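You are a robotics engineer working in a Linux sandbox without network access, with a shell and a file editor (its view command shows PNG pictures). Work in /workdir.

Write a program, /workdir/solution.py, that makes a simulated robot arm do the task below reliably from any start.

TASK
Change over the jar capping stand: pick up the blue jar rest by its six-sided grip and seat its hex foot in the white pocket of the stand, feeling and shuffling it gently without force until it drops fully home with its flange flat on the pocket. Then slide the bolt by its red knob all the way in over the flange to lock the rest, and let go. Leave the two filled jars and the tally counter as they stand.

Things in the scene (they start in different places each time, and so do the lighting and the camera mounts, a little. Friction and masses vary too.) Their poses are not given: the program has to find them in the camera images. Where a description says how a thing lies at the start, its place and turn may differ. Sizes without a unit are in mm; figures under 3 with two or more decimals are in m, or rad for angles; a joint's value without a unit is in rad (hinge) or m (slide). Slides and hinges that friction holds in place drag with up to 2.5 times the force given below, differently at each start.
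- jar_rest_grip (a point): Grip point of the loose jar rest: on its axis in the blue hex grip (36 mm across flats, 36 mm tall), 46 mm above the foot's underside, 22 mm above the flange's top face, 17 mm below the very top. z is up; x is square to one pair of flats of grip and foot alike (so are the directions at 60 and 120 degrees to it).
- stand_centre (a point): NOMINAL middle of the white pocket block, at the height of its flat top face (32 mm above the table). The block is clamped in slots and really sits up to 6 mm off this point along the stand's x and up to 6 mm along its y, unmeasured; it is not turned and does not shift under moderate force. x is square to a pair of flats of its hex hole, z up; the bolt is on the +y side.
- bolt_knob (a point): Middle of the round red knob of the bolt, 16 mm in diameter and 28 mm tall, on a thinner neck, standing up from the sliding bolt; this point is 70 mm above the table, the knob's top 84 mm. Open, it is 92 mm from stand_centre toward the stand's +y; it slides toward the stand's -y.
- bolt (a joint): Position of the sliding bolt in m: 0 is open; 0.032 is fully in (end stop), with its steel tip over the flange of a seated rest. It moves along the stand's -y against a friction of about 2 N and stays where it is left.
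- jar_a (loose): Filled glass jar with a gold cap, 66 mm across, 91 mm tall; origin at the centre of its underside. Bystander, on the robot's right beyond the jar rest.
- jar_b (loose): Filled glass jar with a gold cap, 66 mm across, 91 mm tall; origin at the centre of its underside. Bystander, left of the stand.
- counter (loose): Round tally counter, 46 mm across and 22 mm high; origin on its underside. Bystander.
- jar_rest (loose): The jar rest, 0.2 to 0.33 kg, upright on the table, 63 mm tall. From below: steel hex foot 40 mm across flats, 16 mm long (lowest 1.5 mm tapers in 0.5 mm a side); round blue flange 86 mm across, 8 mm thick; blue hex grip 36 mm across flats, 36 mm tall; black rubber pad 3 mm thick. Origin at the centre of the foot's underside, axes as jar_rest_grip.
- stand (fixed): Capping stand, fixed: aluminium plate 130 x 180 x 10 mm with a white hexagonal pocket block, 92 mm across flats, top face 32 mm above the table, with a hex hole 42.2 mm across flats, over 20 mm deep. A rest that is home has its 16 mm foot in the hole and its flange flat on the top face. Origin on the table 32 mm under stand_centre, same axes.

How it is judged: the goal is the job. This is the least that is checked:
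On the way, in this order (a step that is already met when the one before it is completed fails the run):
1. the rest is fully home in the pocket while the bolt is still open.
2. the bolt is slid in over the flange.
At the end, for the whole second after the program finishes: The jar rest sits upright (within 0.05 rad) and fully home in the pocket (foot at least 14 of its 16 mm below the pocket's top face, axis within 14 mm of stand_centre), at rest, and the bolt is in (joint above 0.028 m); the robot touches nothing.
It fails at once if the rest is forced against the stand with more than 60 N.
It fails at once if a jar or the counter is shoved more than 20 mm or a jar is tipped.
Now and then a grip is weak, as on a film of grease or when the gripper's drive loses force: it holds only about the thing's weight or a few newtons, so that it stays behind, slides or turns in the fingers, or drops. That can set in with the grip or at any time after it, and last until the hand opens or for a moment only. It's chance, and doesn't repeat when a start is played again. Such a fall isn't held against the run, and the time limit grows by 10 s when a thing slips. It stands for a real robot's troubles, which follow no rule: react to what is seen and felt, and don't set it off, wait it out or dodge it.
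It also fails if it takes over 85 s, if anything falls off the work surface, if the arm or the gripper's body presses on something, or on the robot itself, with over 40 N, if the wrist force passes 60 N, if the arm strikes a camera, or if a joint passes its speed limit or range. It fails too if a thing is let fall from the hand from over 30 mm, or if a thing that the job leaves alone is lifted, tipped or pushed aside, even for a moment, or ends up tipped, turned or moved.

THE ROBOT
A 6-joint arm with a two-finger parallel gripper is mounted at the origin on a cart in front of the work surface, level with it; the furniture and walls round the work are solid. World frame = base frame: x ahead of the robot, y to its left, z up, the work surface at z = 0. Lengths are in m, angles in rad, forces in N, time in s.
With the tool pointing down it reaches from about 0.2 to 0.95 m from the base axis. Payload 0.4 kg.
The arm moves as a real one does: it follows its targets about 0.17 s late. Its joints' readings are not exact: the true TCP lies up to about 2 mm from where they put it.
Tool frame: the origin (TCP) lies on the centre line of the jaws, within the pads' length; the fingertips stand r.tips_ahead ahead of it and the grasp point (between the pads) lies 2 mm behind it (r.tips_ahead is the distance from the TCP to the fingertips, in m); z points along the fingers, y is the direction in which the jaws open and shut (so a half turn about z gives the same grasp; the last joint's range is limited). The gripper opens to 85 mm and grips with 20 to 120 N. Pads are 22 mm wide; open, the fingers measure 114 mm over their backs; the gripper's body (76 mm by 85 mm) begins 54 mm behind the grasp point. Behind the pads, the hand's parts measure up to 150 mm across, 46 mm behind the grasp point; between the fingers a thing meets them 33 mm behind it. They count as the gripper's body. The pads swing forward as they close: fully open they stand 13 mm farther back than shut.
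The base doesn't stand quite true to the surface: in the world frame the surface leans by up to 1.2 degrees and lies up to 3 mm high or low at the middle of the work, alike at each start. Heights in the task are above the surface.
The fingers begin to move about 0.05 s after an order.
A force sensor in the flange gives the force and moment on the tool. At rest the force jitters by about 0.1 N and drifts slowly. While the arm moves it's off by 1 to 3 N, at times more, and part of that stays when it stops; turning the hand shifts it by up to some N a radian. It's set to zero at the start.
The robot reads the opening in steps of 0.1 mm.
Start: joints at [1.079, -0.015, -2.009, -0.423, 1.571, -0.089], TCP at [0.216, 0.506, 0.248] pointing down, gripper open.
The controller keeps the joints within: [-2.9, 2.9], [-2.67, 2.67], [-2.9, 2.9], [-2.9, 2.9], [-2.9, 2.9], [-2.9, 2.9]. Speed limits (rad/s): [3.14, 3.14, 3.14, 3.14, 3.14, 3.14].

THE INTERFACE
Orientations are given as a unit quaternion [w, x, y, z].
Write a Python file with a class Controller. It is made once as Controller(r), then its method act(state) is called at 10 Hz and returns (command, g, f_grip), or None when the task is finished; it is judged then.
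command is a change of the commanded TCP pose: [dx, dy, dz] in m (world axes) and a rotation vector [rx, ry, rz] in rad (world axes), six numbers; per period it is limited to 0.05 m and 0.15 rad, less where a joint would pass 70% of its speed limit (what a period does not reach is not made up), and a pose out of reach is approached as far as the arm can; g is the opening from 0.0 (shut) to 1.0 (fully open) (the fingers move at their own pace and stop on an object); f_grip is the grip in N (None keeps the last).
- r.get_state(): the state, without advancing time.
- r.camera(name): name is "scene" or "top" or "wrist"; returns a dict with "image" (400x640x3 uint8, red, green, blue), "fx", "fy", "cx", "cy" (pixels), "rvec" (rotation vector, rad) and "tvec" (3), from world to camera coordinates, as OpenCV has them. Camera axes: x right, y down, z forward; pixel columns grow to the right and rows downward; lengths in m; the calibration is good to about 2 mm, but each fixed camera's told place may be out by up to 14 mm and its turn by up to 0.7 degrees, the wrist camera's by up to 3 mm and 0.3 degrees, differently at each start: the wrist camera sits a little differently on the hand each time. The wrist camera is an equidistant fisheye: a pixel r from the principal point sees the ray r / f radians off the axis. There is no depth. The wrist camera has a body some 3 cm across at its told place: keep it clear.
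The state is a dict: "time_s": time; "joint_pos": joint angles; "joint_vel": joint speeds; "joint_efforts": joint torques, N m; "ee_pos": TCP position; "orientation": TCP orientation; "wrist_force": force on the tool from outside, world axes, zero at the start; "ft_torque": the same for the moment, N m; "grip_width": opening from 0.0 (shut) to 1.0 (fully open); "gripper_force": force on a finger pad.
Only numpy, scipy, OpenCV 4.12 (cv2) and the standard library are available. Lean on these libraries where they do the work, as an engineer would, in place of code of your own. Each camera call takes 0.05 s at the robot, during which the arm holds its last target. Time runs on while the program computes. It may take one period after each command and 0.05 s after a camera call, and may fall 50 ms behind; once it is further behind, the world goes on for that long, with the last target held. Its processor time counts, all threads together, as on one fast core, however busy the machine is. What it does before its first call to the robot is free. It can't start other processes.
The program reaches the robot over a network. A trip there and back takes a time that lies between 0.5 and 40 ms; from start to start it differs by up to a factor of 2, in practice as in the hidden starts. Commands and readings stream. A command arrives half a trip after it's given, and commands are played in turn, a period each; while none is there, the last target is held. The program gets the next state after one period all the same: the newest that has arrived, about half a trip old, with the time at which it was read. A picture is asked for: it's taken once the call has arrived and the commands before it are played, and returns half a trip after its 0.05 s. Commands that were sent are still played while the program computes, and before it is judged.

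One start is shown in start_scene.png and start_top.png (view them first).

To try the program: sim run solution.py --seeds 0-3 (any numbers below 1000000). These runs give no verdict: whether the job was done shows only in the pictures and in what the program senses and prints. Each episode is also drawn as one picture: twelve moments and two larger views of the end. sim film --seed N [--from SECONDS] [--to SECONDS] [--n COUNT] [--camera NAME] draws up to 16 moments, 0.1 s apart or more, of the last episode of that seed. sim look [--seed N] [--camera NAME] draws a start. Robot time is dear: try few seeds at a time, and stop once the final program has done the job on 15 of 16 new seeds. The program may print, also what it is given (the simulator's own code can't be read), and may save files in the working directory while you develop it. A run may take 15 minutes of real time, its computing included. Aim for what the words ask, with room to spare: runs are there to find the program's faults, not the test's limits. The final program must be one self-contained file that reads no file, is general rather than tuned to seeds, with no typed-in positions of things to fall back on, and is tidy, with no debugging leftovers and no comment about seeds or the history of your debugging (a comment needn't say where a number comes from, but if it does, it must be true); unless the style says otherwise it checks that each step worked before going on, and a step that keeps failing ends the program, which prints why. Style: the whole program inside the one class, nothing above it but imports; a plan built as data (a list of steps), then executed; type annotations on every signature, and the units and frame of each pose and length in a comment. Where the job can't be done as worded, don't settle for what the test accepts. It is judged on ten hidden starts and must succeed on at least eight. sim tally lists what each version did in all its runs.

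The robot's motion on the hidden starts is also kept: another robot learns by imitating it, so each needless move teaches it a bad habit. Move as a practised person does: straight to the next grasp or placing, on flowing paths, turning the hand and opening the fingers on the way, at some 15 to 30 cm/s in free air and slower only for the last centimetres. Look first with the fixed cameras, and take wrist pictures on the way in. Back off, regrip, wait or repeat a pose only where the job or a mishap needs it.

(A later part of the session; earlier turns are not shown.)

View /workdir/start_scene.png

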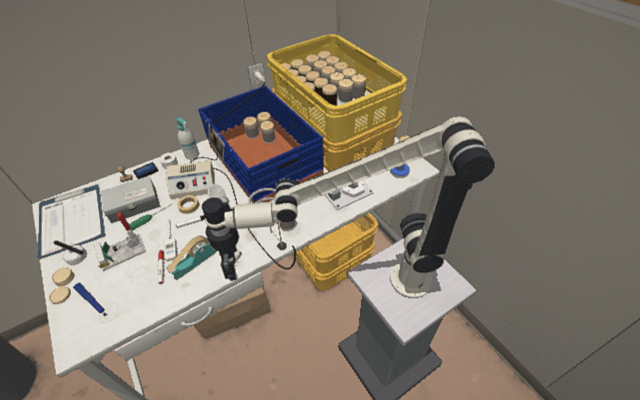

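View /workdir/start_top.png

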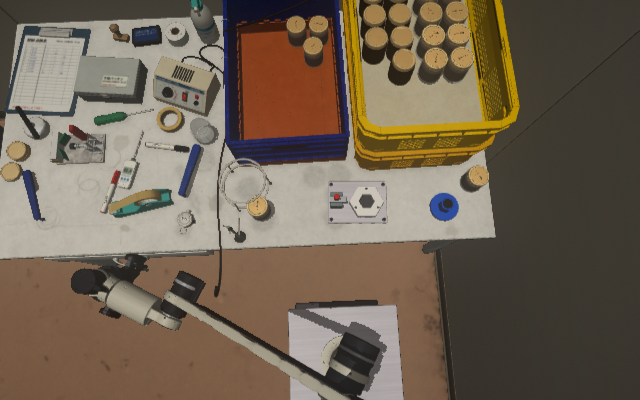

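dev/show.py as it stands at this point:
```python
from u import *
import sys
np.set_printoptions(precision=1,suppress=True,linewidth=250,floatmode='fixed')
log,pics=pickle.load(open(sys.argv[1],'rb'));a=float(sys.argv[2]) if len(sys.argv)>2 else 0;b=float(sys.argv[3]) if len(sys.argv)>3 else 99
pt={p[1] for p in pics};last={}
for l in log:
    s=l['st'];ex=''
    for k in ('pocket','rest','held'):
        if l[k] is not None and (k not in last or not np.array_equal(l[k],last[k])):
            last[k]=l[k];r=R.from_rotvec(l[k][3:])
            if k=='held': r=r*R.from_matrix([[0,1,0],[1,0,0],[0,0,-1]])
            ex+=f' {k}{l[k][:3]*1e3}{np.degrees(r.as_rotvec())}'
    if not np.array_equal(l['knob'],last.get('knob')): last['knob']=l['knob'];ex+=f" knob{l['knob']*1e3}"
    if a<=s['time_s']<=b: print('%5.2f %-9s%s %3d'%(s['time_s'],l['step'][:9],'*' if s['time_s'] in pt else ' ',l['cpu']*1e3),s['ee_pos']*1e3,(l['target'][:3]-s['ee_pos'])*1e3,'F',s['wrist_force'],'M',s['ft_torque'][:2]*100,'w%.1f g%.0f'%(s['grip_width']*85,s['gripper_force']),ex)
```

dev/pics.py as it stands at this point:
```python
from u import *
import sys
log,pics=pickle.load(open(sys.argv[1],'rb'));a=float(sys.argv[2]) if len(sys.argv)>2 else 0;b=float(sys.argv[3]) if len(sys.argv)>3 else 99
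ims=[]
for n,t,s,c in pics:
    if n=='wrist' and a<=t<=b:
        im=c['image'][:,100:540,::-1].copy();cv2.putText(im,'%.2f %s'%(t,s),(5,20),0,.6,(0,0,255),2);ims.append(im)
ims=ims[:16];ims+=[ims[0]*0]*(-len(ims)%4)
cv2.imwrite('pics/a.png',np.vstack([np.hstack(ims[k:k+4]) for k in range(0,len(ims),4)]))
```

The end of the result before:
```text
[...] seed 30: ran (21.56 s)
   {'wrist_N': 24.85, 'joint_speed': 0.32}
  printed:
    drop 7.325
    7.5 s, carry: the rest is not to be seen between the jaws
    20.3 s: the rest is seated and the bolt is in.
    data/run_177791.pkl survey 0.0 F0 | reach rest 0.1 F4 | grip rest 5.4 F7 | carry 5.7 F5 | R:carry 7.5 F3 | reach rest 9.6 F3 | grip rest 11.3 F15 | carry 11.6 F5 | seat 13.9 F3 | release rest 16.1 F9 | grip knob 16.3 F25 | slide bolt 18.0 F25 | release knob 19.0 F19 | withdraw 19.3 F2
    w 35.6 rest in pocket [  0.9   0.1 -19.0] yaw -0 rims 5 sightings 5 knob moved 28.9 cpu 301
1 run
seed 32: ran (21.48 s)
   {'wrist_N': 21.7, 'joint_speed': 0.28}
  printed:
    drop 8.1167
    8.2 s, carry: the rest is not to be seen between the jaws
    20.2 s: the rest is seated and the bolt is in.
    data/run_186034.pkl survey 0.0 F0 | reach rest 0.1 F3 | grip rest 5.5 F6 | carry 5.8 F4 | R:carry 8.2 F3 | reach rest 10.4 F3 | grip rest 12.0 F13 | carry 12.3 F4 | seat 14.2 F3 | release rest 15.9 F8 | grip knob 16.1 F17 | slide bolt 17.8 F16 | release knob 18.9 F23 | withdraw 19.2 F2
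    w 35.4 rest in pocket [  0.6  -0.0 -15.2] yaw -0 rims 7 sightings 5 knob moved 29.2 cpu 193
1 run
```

```bash
cd /workdir; python3 dev/show.py data/run_177791.pkl 7.2 18.3 | cut -c1-230; python3 dev/pics.py data/run_186034.pkl 7.9 13; cp pics/a.png pics/b.png; python3 dev/pics.py data/run_177791.pkl 7 14
```

View /workdir/pics/a.png

View /workdir/pics/b.png

```text
 7.33 carry        2 [ 420.3 -148.6   96.0] [ 8.4 38.3  0.1] F [-0.9  0.2 -2.4] M [ 0.3 -1.8] w35.4 g26 
 7.42 carry        0 [ 423.0 -137.7   96.5] [10.0 44.9 -0.4] F [ 0.8 -0.8  0.2] M [ 1.0 -1.1] w38.9 g0 
 7.53 R:carry  * 301 [ 427.4 -121.7   97.1] [ 0.0  0.0 -7.0] F [-0.5 -1.6 -1.4] M [ 0.9 -1.9] w39.0 g0 
 7.67 R:carry      0 [ 432.3 -101.5   96.9] [ -4.9 -20.2 -13.8] F [-0.1  2.2 -0.3] M [11.8 -0.5] w39.0 g0 
 7.78 R:carry      0 [ 431.1 -110.1   94.2] [ -3.7 -11.6 -17.4] F [ 0.1 -0.3 -1.8] M [-0.5 -4.3] w33.2 g0 
 7.88 R:carry      0 [ 428.7 -118.9   88.0] [ -1.2  -2.8 -11.2] F [-0.4  0.6 -0.3] M [-1.1 -0.2] w18.4 g0  rest[ 428.7 -121.7   12.5][ 0.0  0.0 28.0]
 7.97 R:carry      0 [ 429.5 -120.5   82.9] [-2.1 -1.2 -6.2] F [0.9 0.9 2.4] M [  8.8 -27.0] w16.7 g1 
 8.07 R:carry      0 [ 427.4 -120.5   78.0] [ 0.0 -1.2 -1.2] F [-1.0  0.3  0.3] M [1.4 3.0] w31.5 g0 
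 8.18 R:carry      0 [ 427.1 -121.4   76.8] [ 0.3 -0.2 -0.0] F [-0.4 -0.1  1.2] M [  4.0 -12.8] w46.4 g0 
 8.28 R:carry  *  86 [ 427.0 -121.8   76.4] [0.4 0.1 0.4] F [-1.1 -0.3  0.7] M [0.4 0.8] w55.9 g0 
 8.43 R:carry  *  98 [ 427.1 -121.9   76.3] [0.3 0.2 0.5] F [-0.9  0.3  0.7] M [2.9 3.5] w55.9 g0 
 8.57 R:carry      0 [ 427.1 -121.9   76.3] [0.3 0.2 5.0] F [-0.9  0.0  1.1] M [3.3 3.5] w55.9 g0 
 8.68 R:carry      0 [ 427.1 -121.9   76.3] [ 0.3  0.3 13.9] F [-0.6  0.2  0.6] M [3.1 1.8] w55.9 g0 
 8.78 R:carry      1 [ 425.9 -121.8   77.7] [ 1.4  0.2 26.0] F [-1.6  0.1 -0.4] M [ 0.1 -3.0] w55.9 g0 
 8.88 R:carry      0 [ 424.9 -121.4   83.5] [ 2.4 -0.3 38.3] F [-2.0 -0.7 -1.7] M [ 0.7 -3.7] w55.9 g0 
 8.97 R:carry      0 [ 425.4 -121.5   94.6] [ 2.1 -0.1 43.4] F [ 0.8  0.2 -1.6] M [ 0.6 -2.3] w55.9 g0 
 9.07 R:carry      0 [ 425.8 -121.6  109.3] [ 2.0 -0.0 40.3] F [-2.4 -0.6 -2.1] M [-1.5 -4.8] w55.9 g0 
 9.18 R:carry      0 [ 426.2 -121.8  125.1] [ 1.9  0.1 31.7] F [-2.0 -0.3  0.2] M [ 0.1 -0.5] w55.9 g0 
 9.28 R:carry      0 [ 426.6 -121.9  138.6] [ 1.9  0.2 20.9] F [-1.0 -0.6  0.0] M [ 0.3 -4.9] w55.9 g0 
 9.38 R:carry      1 [ 426.9 -121.9  148.4] [ 1.8  0.2 11.1] F [-1.0  0.0 -0.5] M [-0.1 -1.6] w55.9 g0 
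 9.47 R:carry  *  77 [ 427.3 -121.9  154.3] [1.4 0.2 5.3] F [-1.5 -0.8 -0.4] M [ 1.3 -3.2] w55.9 g0  rest[ 375.5 -131.5    4.3][ 0.0  0.0 10.0]
 9.62 reach res*  60 [ 427.8 -121.7  157.6] [-4.0 -0.9 -1.2] F [-1.0 -0.5  0.0] M [ 0.4 -2.1] w55.9 g0  rest[ 375.5 -131.4    4.1][ 0.0  0.0 10.0]
 9.78 reach res    0 [ 428.1 -121.7  158.5] [-13.8  -2.7  -8.4] F [-1.3 -0.4  0.4] M [ 0.5 -0.0] w55.9 g0 
 9.88 reach res    1 [ 427.0 -121.5  158.7] [-26.1  -5.2 -17.8] F [-0.6 -0.8  1.4] M [ 0.4 -3.1] w55.9 g0 
 9.98 reach res*  42 [ 420.3 -121.7  153.9] [-32.7  -7.5 -25.4] F [-2.0  0.3  0.5] M [ 0.1 -3.3] w55.9 g0  rest[ 374.8 -131.6    3.0][ 0.0  0.0 10.0]
10.13 reach res    0 [ 405.4 -126.3  143.6] [-26.3  -4.5 -27.3] F [-1.1 -0.2  1.7] M [-0.6 -3.7] w55.9 g0 
10.23 reach res    0 [ 395.8 -128.0  134.9] [-20.5  -3.5 -30.7] F [-0.6 -0.2  1.3] M [ 1.7 -1.3] w55.9 g0 
10.33 reach res*  47 [ 386.4 -130.4  124.6] [-11.3  -1.2 -32.4] F [-2.2 -0.9  0.4] M [-2.1  3.1] w55.9 g0  rest[ 375.0 -132.0    2.5][ 0.0  0.0 10.0]
10.48 reach res    0 [ 378.5 -131.7  109.7] [ -3.5  -0.0 -28.5] F [-1.9 -0.9  0.1] M [ 0.6 -1.0] w55.9 g0 
10.58 reach res    0 [ 377.2 -132.3  100.2] [ -2.1   0.4 -29.1] F [-2.3 -1.5 -0.2] M [ 0.4 -0.3] w55.9 g0 
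10.68 reach res*  54 [ 376.5 -132.5   89.7] [ -1.3   0.5 -27.6] F [-2.9 -0.7 -0.6] M [ 0.7 -2.5] w55.9 g0  rest[ 375.8 -132.0    3.1][ 0.0  0.0 11.0]
10.83 reach res    0 [ 376.0 -132.6   76.3] [ -0.7   0.6 -20.5] F [-2.0 -1.0  0.5] M [ 0.9 -0.4] w55.9 g0 
10.93 reach res    0 [ 376.2 -132.7   68.8] [ -0.7   0.8 -17.3] F [-1.4 -0.8 -0.3] M [ 1.0 -1.2] w55.9 g0 
11.03 reach res    0 [ 376.3 -132.8   61.8] [ -0.5   0.8 -12.5] F [-1.4 -0.5 -0.1] M [ 1.0 -2.5] w55.9 g0 
11.13 reach res    0 [ 376.1 -132.6   56.0] [-0.3  0.6 -6.9] F [-1.6 -0.6 -0.8] M [ 0.8 -2.2] w55.9 g0 
11.23 reach res    0 [ 375.9 -132.3   52.0] [-0.1  0.4 -2.9] F [-0.8 -1.0 -0.7] M [ 1.7 -1.6] w55.9 g0 
11.33 grip rest    0 [ 375.9 -132.2   50.1] [-0.1  0.2 -1.0] F [-1.0 -0.7 -0.1] M [ 0.3 -1.5] w55.9 g0 
11.43 grip rest    0 [ 375.9 -132.2   49.3] [-0.1  0.2 -0.3] F [-1.1 -1.0  0.2] M [ 0.9 -1.9] w50.1 g0 
11.53 grip rest    0 [ 376.2 -131.9   49.2] [-0.3 -0.1 -0.1] F [-7.5  4.0 12.5] M [ 69.9 147.8] w35.6 g18 
11.63 carry    *  72 [ 376.2 -132.2   49.3] [-0.4  0.2  2.5] F [-1.6 -0.3  3.0] M [5.2 6.2] w35.6 g23  held[-0.6 -0.2 46.2][-0.0 -0.0 -0.0]
11.78 carry        0 [ 376.2 -132.2   49.3] [-0.3  0.1  8.0] F [-1.8 -0.5  3.0] M [ 8.6 11.8] w35.6 g23 
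11.88 carry        1 [ 374.9 -131.6   49.3] [ 1.0 -0.5 16.3] F [-2.3 -0.1 -4.0] M [ 0.1 -7.6] w35.6 g23 
11.98 carry        0 [ 373.8 -131.1   52.3] [ 2.2 -1.0 24.3] F [-0.6 -0.5 -3.7] M [-1.6 -4.0] w35.6 g23 
12.08 carry    *  58 [ 372.8 -130.6   58.2] [ 5.4  2.1 26.8] F [-1.1 -0.1 -3.2] M [ 2.1 -2.7] w35.6 g23  held[-0.6 -0.2 46.2][ 0.0  0.0 -0.3]
12.24 carry        1 [ 373.7 -130.8   70.7] [ 8.9  9.8 20.0] F [-2.1 -1.3 -2.4] M [-1.7  0.1] w35.6 g23 
12.34 carry        1 [ 375.7 -128.9   78.1] [13.5 19.4 15.5] F [-2.0 -1.6 -3.8] M [-3.1  0.2] w35.6 g23 
12.44 carry    *  36 [ 379.8 -123.8   85.1] [18.2 29.7  8.6] F [-2.4 -1.1 -3.5] M [-4.4 -5.4] w35.6 g23  held[-0.6 -0.2 46.2][ 0.0  0.0 -0.5]
12.59 carry        0 [ 387.0 -111.8   90.8] [20.0 33.3  2.8] F [-1.4  0.0 -3.9] M [ 0.4 -2.3] w35.6 g23 
12.69 carry    * 121 [ 393.4 -101.2   92.9] [22.6 38.3  0.8] F [-2.1  0.5 -1.0] M [ 0.7 -1.2] w35.6 g23  pocket[460.0  13.7  36.8][0.0 0.0 3.1] held[-0.6 -0.2 46.2][ 0.0  0.0 -0.4]
12.84 carry        1 [404.3 -81.2  93.8] [20.6 33.9 -0.0] F [-1.7  0.5 -2.7] M [1.1 1.0] w35.6 g23 
12.94 carry    * 148 [410.8 -70.6  93.8] [23.0 39.0  0.2] F [-1.6  0.5 -3.4] M [-2.5  0.7] w35.6 g23  pocket[459.9  14.1  36.3][0.0 0.0 3.1] held[-0.7 -0.2 46.3][ 0.0  0.0 -0.5]
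13.09 carry        0 [421.7 -49.6  93.9] [20.9 33.6  0.3] F [-2.0  2.8 -3.0] M [25.2 -7.5] w35.6 g23 
13.19 carry        1 [428.5 -39.4  93.9] [21.9 37.0 -0.1] F [-1.5 -0.8 -2.8] M [ 1.5 -4.6] w35.6 g23 
13.29 carry    *  44 [436.7 -25.3  94.3] [19.1 32.6 -1.9] F [-2.4  0.3 -3.8] M [ 1.3 -1.3] w35.6 g23  held[-0.7 -0.2 46.3][ 0.0  0.0 -0.4]
13.44 carry        0 [447.0  -4.9  94.0] [12.1 17.9 -3.8] F [-1.8  3.7 -2.0] M [25.7 -6.3] w35.6 g23 
13.54 carry        1 [451.6   1.7  92.6] [ 8.5 13.1 -4.7] F [-1.2 -1.6 -2.7] M [-11.1   1.3] w35.6 g23 
13.64 carry    *  42 [456.0   9.2  91.0] [ 4.1  5.7 -4.8] F [-1.2 -0.5 -3.6] M [ 0.8 -3.5] w35.6 g23  held[-0.7 -0.2 46.4][ 0.0  0.0 -0.6]
13.80 carry        0 [458.9  14.3  88.1] [ 1.1  0.6 -2.6] F [-0.4  0.4 -4.0] M [ 0.2 -2.5] w35.6 g23 
13.90 seat         0 [459.6  15.0  86.8] [ 0.5 -0.1 -2.1] F [-1.0 -0.1 -3.6] M [ 0.4 -1.4] w35.6 g23 
14.00 seat         0 [459.9  14.7  85.8] [ 0.2  0.1 -2.0] F [-1.8 -0.0 -3.2] M [ 0.3 -2.1] w35.6 g23 
14.10 seat         0 [460.2  13.9  85.1] [-0.1  0.9 -2.2] F [-1.7  0.0 -3.5] M [ 0.4 -2.8] w35.6 g23 
14.20 seat     *  39 [460.5  12.7  84.4] [-0.4  2.2 -2.4] F [-0.6 -0.5 -2.5] M [-0.2 -1.7] w35.6 g23 
14.35 seat         0 [460.9  13.8  83.5] [-0.8  1.1 -2.4] F [-0.9 -0.8 -3.4] M [ 1.2 -1.7] w35.6 g23 
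14.45 seat         0 [461.1  14.0  83.0] [-1.0  0.8 -2.8] F [-0.8 -0.6 -2.6] M [-0.3  1.5] w35.6 g23 
14.55 seat         0 [461.4  14.4  82.3] [-1.3  0.4 -3.1] F [-0.5 -0.1 -2.4] M [0.5 2.7] w35.6 g23 
14.65 seat         1 [461.2  14.7  81.4] [-1.2  0.2 -3.0] F [ 0.1 -0.0 -2.1] M [-1.3  4.7] w35.6 g23 
14.75 seat     *  35 [460.7  14.9  80.1] [-0.7 -0.0 -2.6] F [-0.7  0.4 -2.8] M [-0.8  2.8] w35.6 g23 
14.90 seat         0 [460.3  15.0  78.6] [-0.2 -0.1 -3.5] F [-1.0  0.3 -2.9] M [-1.2  0.0] w35.6 g23 
15.00 seat         0 [460.3  15.0  77.7] [-0.2 -0.1 -5.0] F [-0.1 -0.1 -2.9] M [-0.8  0.2] w35.6 g23 
15.10 seat         0 [460.2  15.0  76.0] [-0.1 -0.2 -5.7] F [-1.0 -0.4 -2.4] M [-1.0 -1.4] w35.6 g23 
15.20 seat         0 [460.1  15.0  73.7] [-0.0 -0.2 -5.8] F [-0.8 -0.8 -3.5] M [-0.1 -1.1] w35.6 g23 
15.30 seat     *  53 [460.0  15.0  71.4] [ 0.0 -0.2 -4.4] F [-1.4 -0.7 -3.7] M [-0.1 -2.7] w35.6 g23 
15.45 seat         0 [459.9  15.0  68.4] [ 0.1 -0.2 -2.3] F [-1.6  0.1 -4.0] M [ 0.3 -0.9] w35.6 g23 
15.55 seat         0 [460.0  15.0  67.3] [ 0.1 -0.2 -2.1] F [-1.8 -0.6 -3.5] M [-0.5 -2.0] w35.6 g23 
15.65 seat         0 [460.0  15.0  66.4] [ 0.0 -0.2 -2.1] F [-1.7 -0.2 -3.0] M [-0.7  0.3] w35.6 g23 
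15.75 seat         0 [460.0  15.0  65.4] [ 0.0 -0.2 -2.1] F [-1.4  0.3 -3.1] M [-1.3 -0.1] w35.6 g23 
15.85 seat     *  34 [460.0  15.0  64.5] [ 0.0 -0.2 -2.0] F [-1.2 -0.1 -2.8] M [-0.6  0.6] w35.6 g23 
16.00 seat         0 [460.3  15.0  63.7] [-0.2 -0.2 -2.1] F [-1.7  0.1 -0.8] M [-0.4 19.8] w35.6 g23 
16.10 release r    0 [460.8  15.0  63.6] [0.0 0.0 0.0] F [-3.7 -0.0  5.0] M [ 2.7 81.4] w35.6 g24  rest[460.8  14.3  17.2][-0.0 -0.2  3.1]
16.20 release r    0 [460.8  15.1  62.9] [-0.0 -0.1  0.6] F [-1.3 -0.9 -0.3] M [0.8 1.8] w41.4 g0 
16.30 grip knob*  83 [460.8  15.0  62.9] [-0.3  3.1  2.8] F [-1.3 -0.3  0.2] M [-0.8  0.4] w55.2 g0  rest[460.8  14.3  17.3][0.0 0.0 3.0] knob[452.3 100.2  88.3]
16.46 grip knob    0 [460.8  15.3  62.8] [-0.9  9.0  7.0] F [-1.3 -0.4 -0.6] M [-1.0 -1.6] w55.9 g0 
16.56 grip knob    0 [460.2  17.3  63.6] [-1.2 16.4 11.9] F [-1.7 -0.1 -1.2] M [-0.9 -4.6] w55.9 g0 
16.66 grip knob    0 [459.2  21.9  66.3] [-1.5 24.3 14.6] F [ 0.1 -1.3 -1.9] M [-2.5 -3.7] w55.9 g0 
16.76 grip knob    1 [457.8  29.5  70.5] [-1.3 29.4 13.6] F [-0.8 -1.5  0.4] M [-3.6  0.7] w55.9 g0 
16.86 grip knob    0 [457.2  39.9  75.9] [-1.9 31.9  9.3] F [-2.6 -1.0  1.0] M [-4.7 -2.6] w55.9 g0 
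16.96 grip knob*  38 [456.3  51.7  80.1] [-2.3 32.1  4.6] F [-0.2  0.4 -0.5] M [-7.0 -1.3] w55.9 g0  knob[451.6 102.0  88.3]
17.11 grip knob    1 [454.6  68.5  83.1] [-1.7 24.2  1.3] F [-0.5 -1.1 -1.4] M [-9.0 -1.8] w50.1 g0 
17.21 grip knob    0 [454.0  78.1  84.0] [-1.8 20.1  0.1] F [-1.6 -1.1 -0.0] M [-11.3  -1.3] w40.1 g0 
17.31 grip knob    0 [453.6  87.0  84.9] [-1.7 13.6 -0.9] F [-1.9 -0.7 -0.3] M [-11.4  -3.5] w40.0 g0 
17.41 grip knob    0 [453.5  93.9  85.3] [-1.6  6.6 -1.2] F [-0.5  0.6 -0.4] M [-14.0  -1.1] w40.0 g0 
17.51 grip knob    0 [453.3  98.5  85.3] [-1.4  2.0 -1.2] F [-0.4  0.5 -1.7] M [-14.1  -3.7] w40.0 g0 
17.61 grip knob    0 [453.2 100.3  85.1] [-1.3  0.3 -1.1] F [-0.5 -0.4  0.7] M [-15.9   0.1] w40.0 g0 
17.71 grip knob    0 [452.8 100.5  84.6] [-0.9  0.1 -0.6] F [-1.0 -0.3  0.8] M [-15.8   1.9] w34.2 g0 
17.81 grip knob    0 [452.5 100.1  84.2] [-0.6  0.5 -0.2] F [-1.5 -0.3  0.5] M [-16.6  -0.7] w19.4 g0 
17.91 grip knob    0 [451.5 101.0  83.9] [ 0.4 -0.4  0.1] F [-17.0  -4.1  18.5] M [  1.3 311.7] w14.9 g27 
18.01 slide bol    0 [451.5 101.0  83.9] [ 0.2 -2.9  0.5] F [-16.8  -4.5  18.6] M [  2.3 312.5] w14.9 g27 
18.11 slide bol    0 [451.5 101.0  83.9] [ 0.2 -7.9  0.8] F [-16.4  -4.2  18.2] M [  2.2 307.6] w14.9 g27 
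18.21 slide bol    0 [451.4 100.9  84.1] [  0.4 -13.9   0.9] F [-11.2  -2.0  11.1] M [  2.5 206.6] w14.9 g26
```

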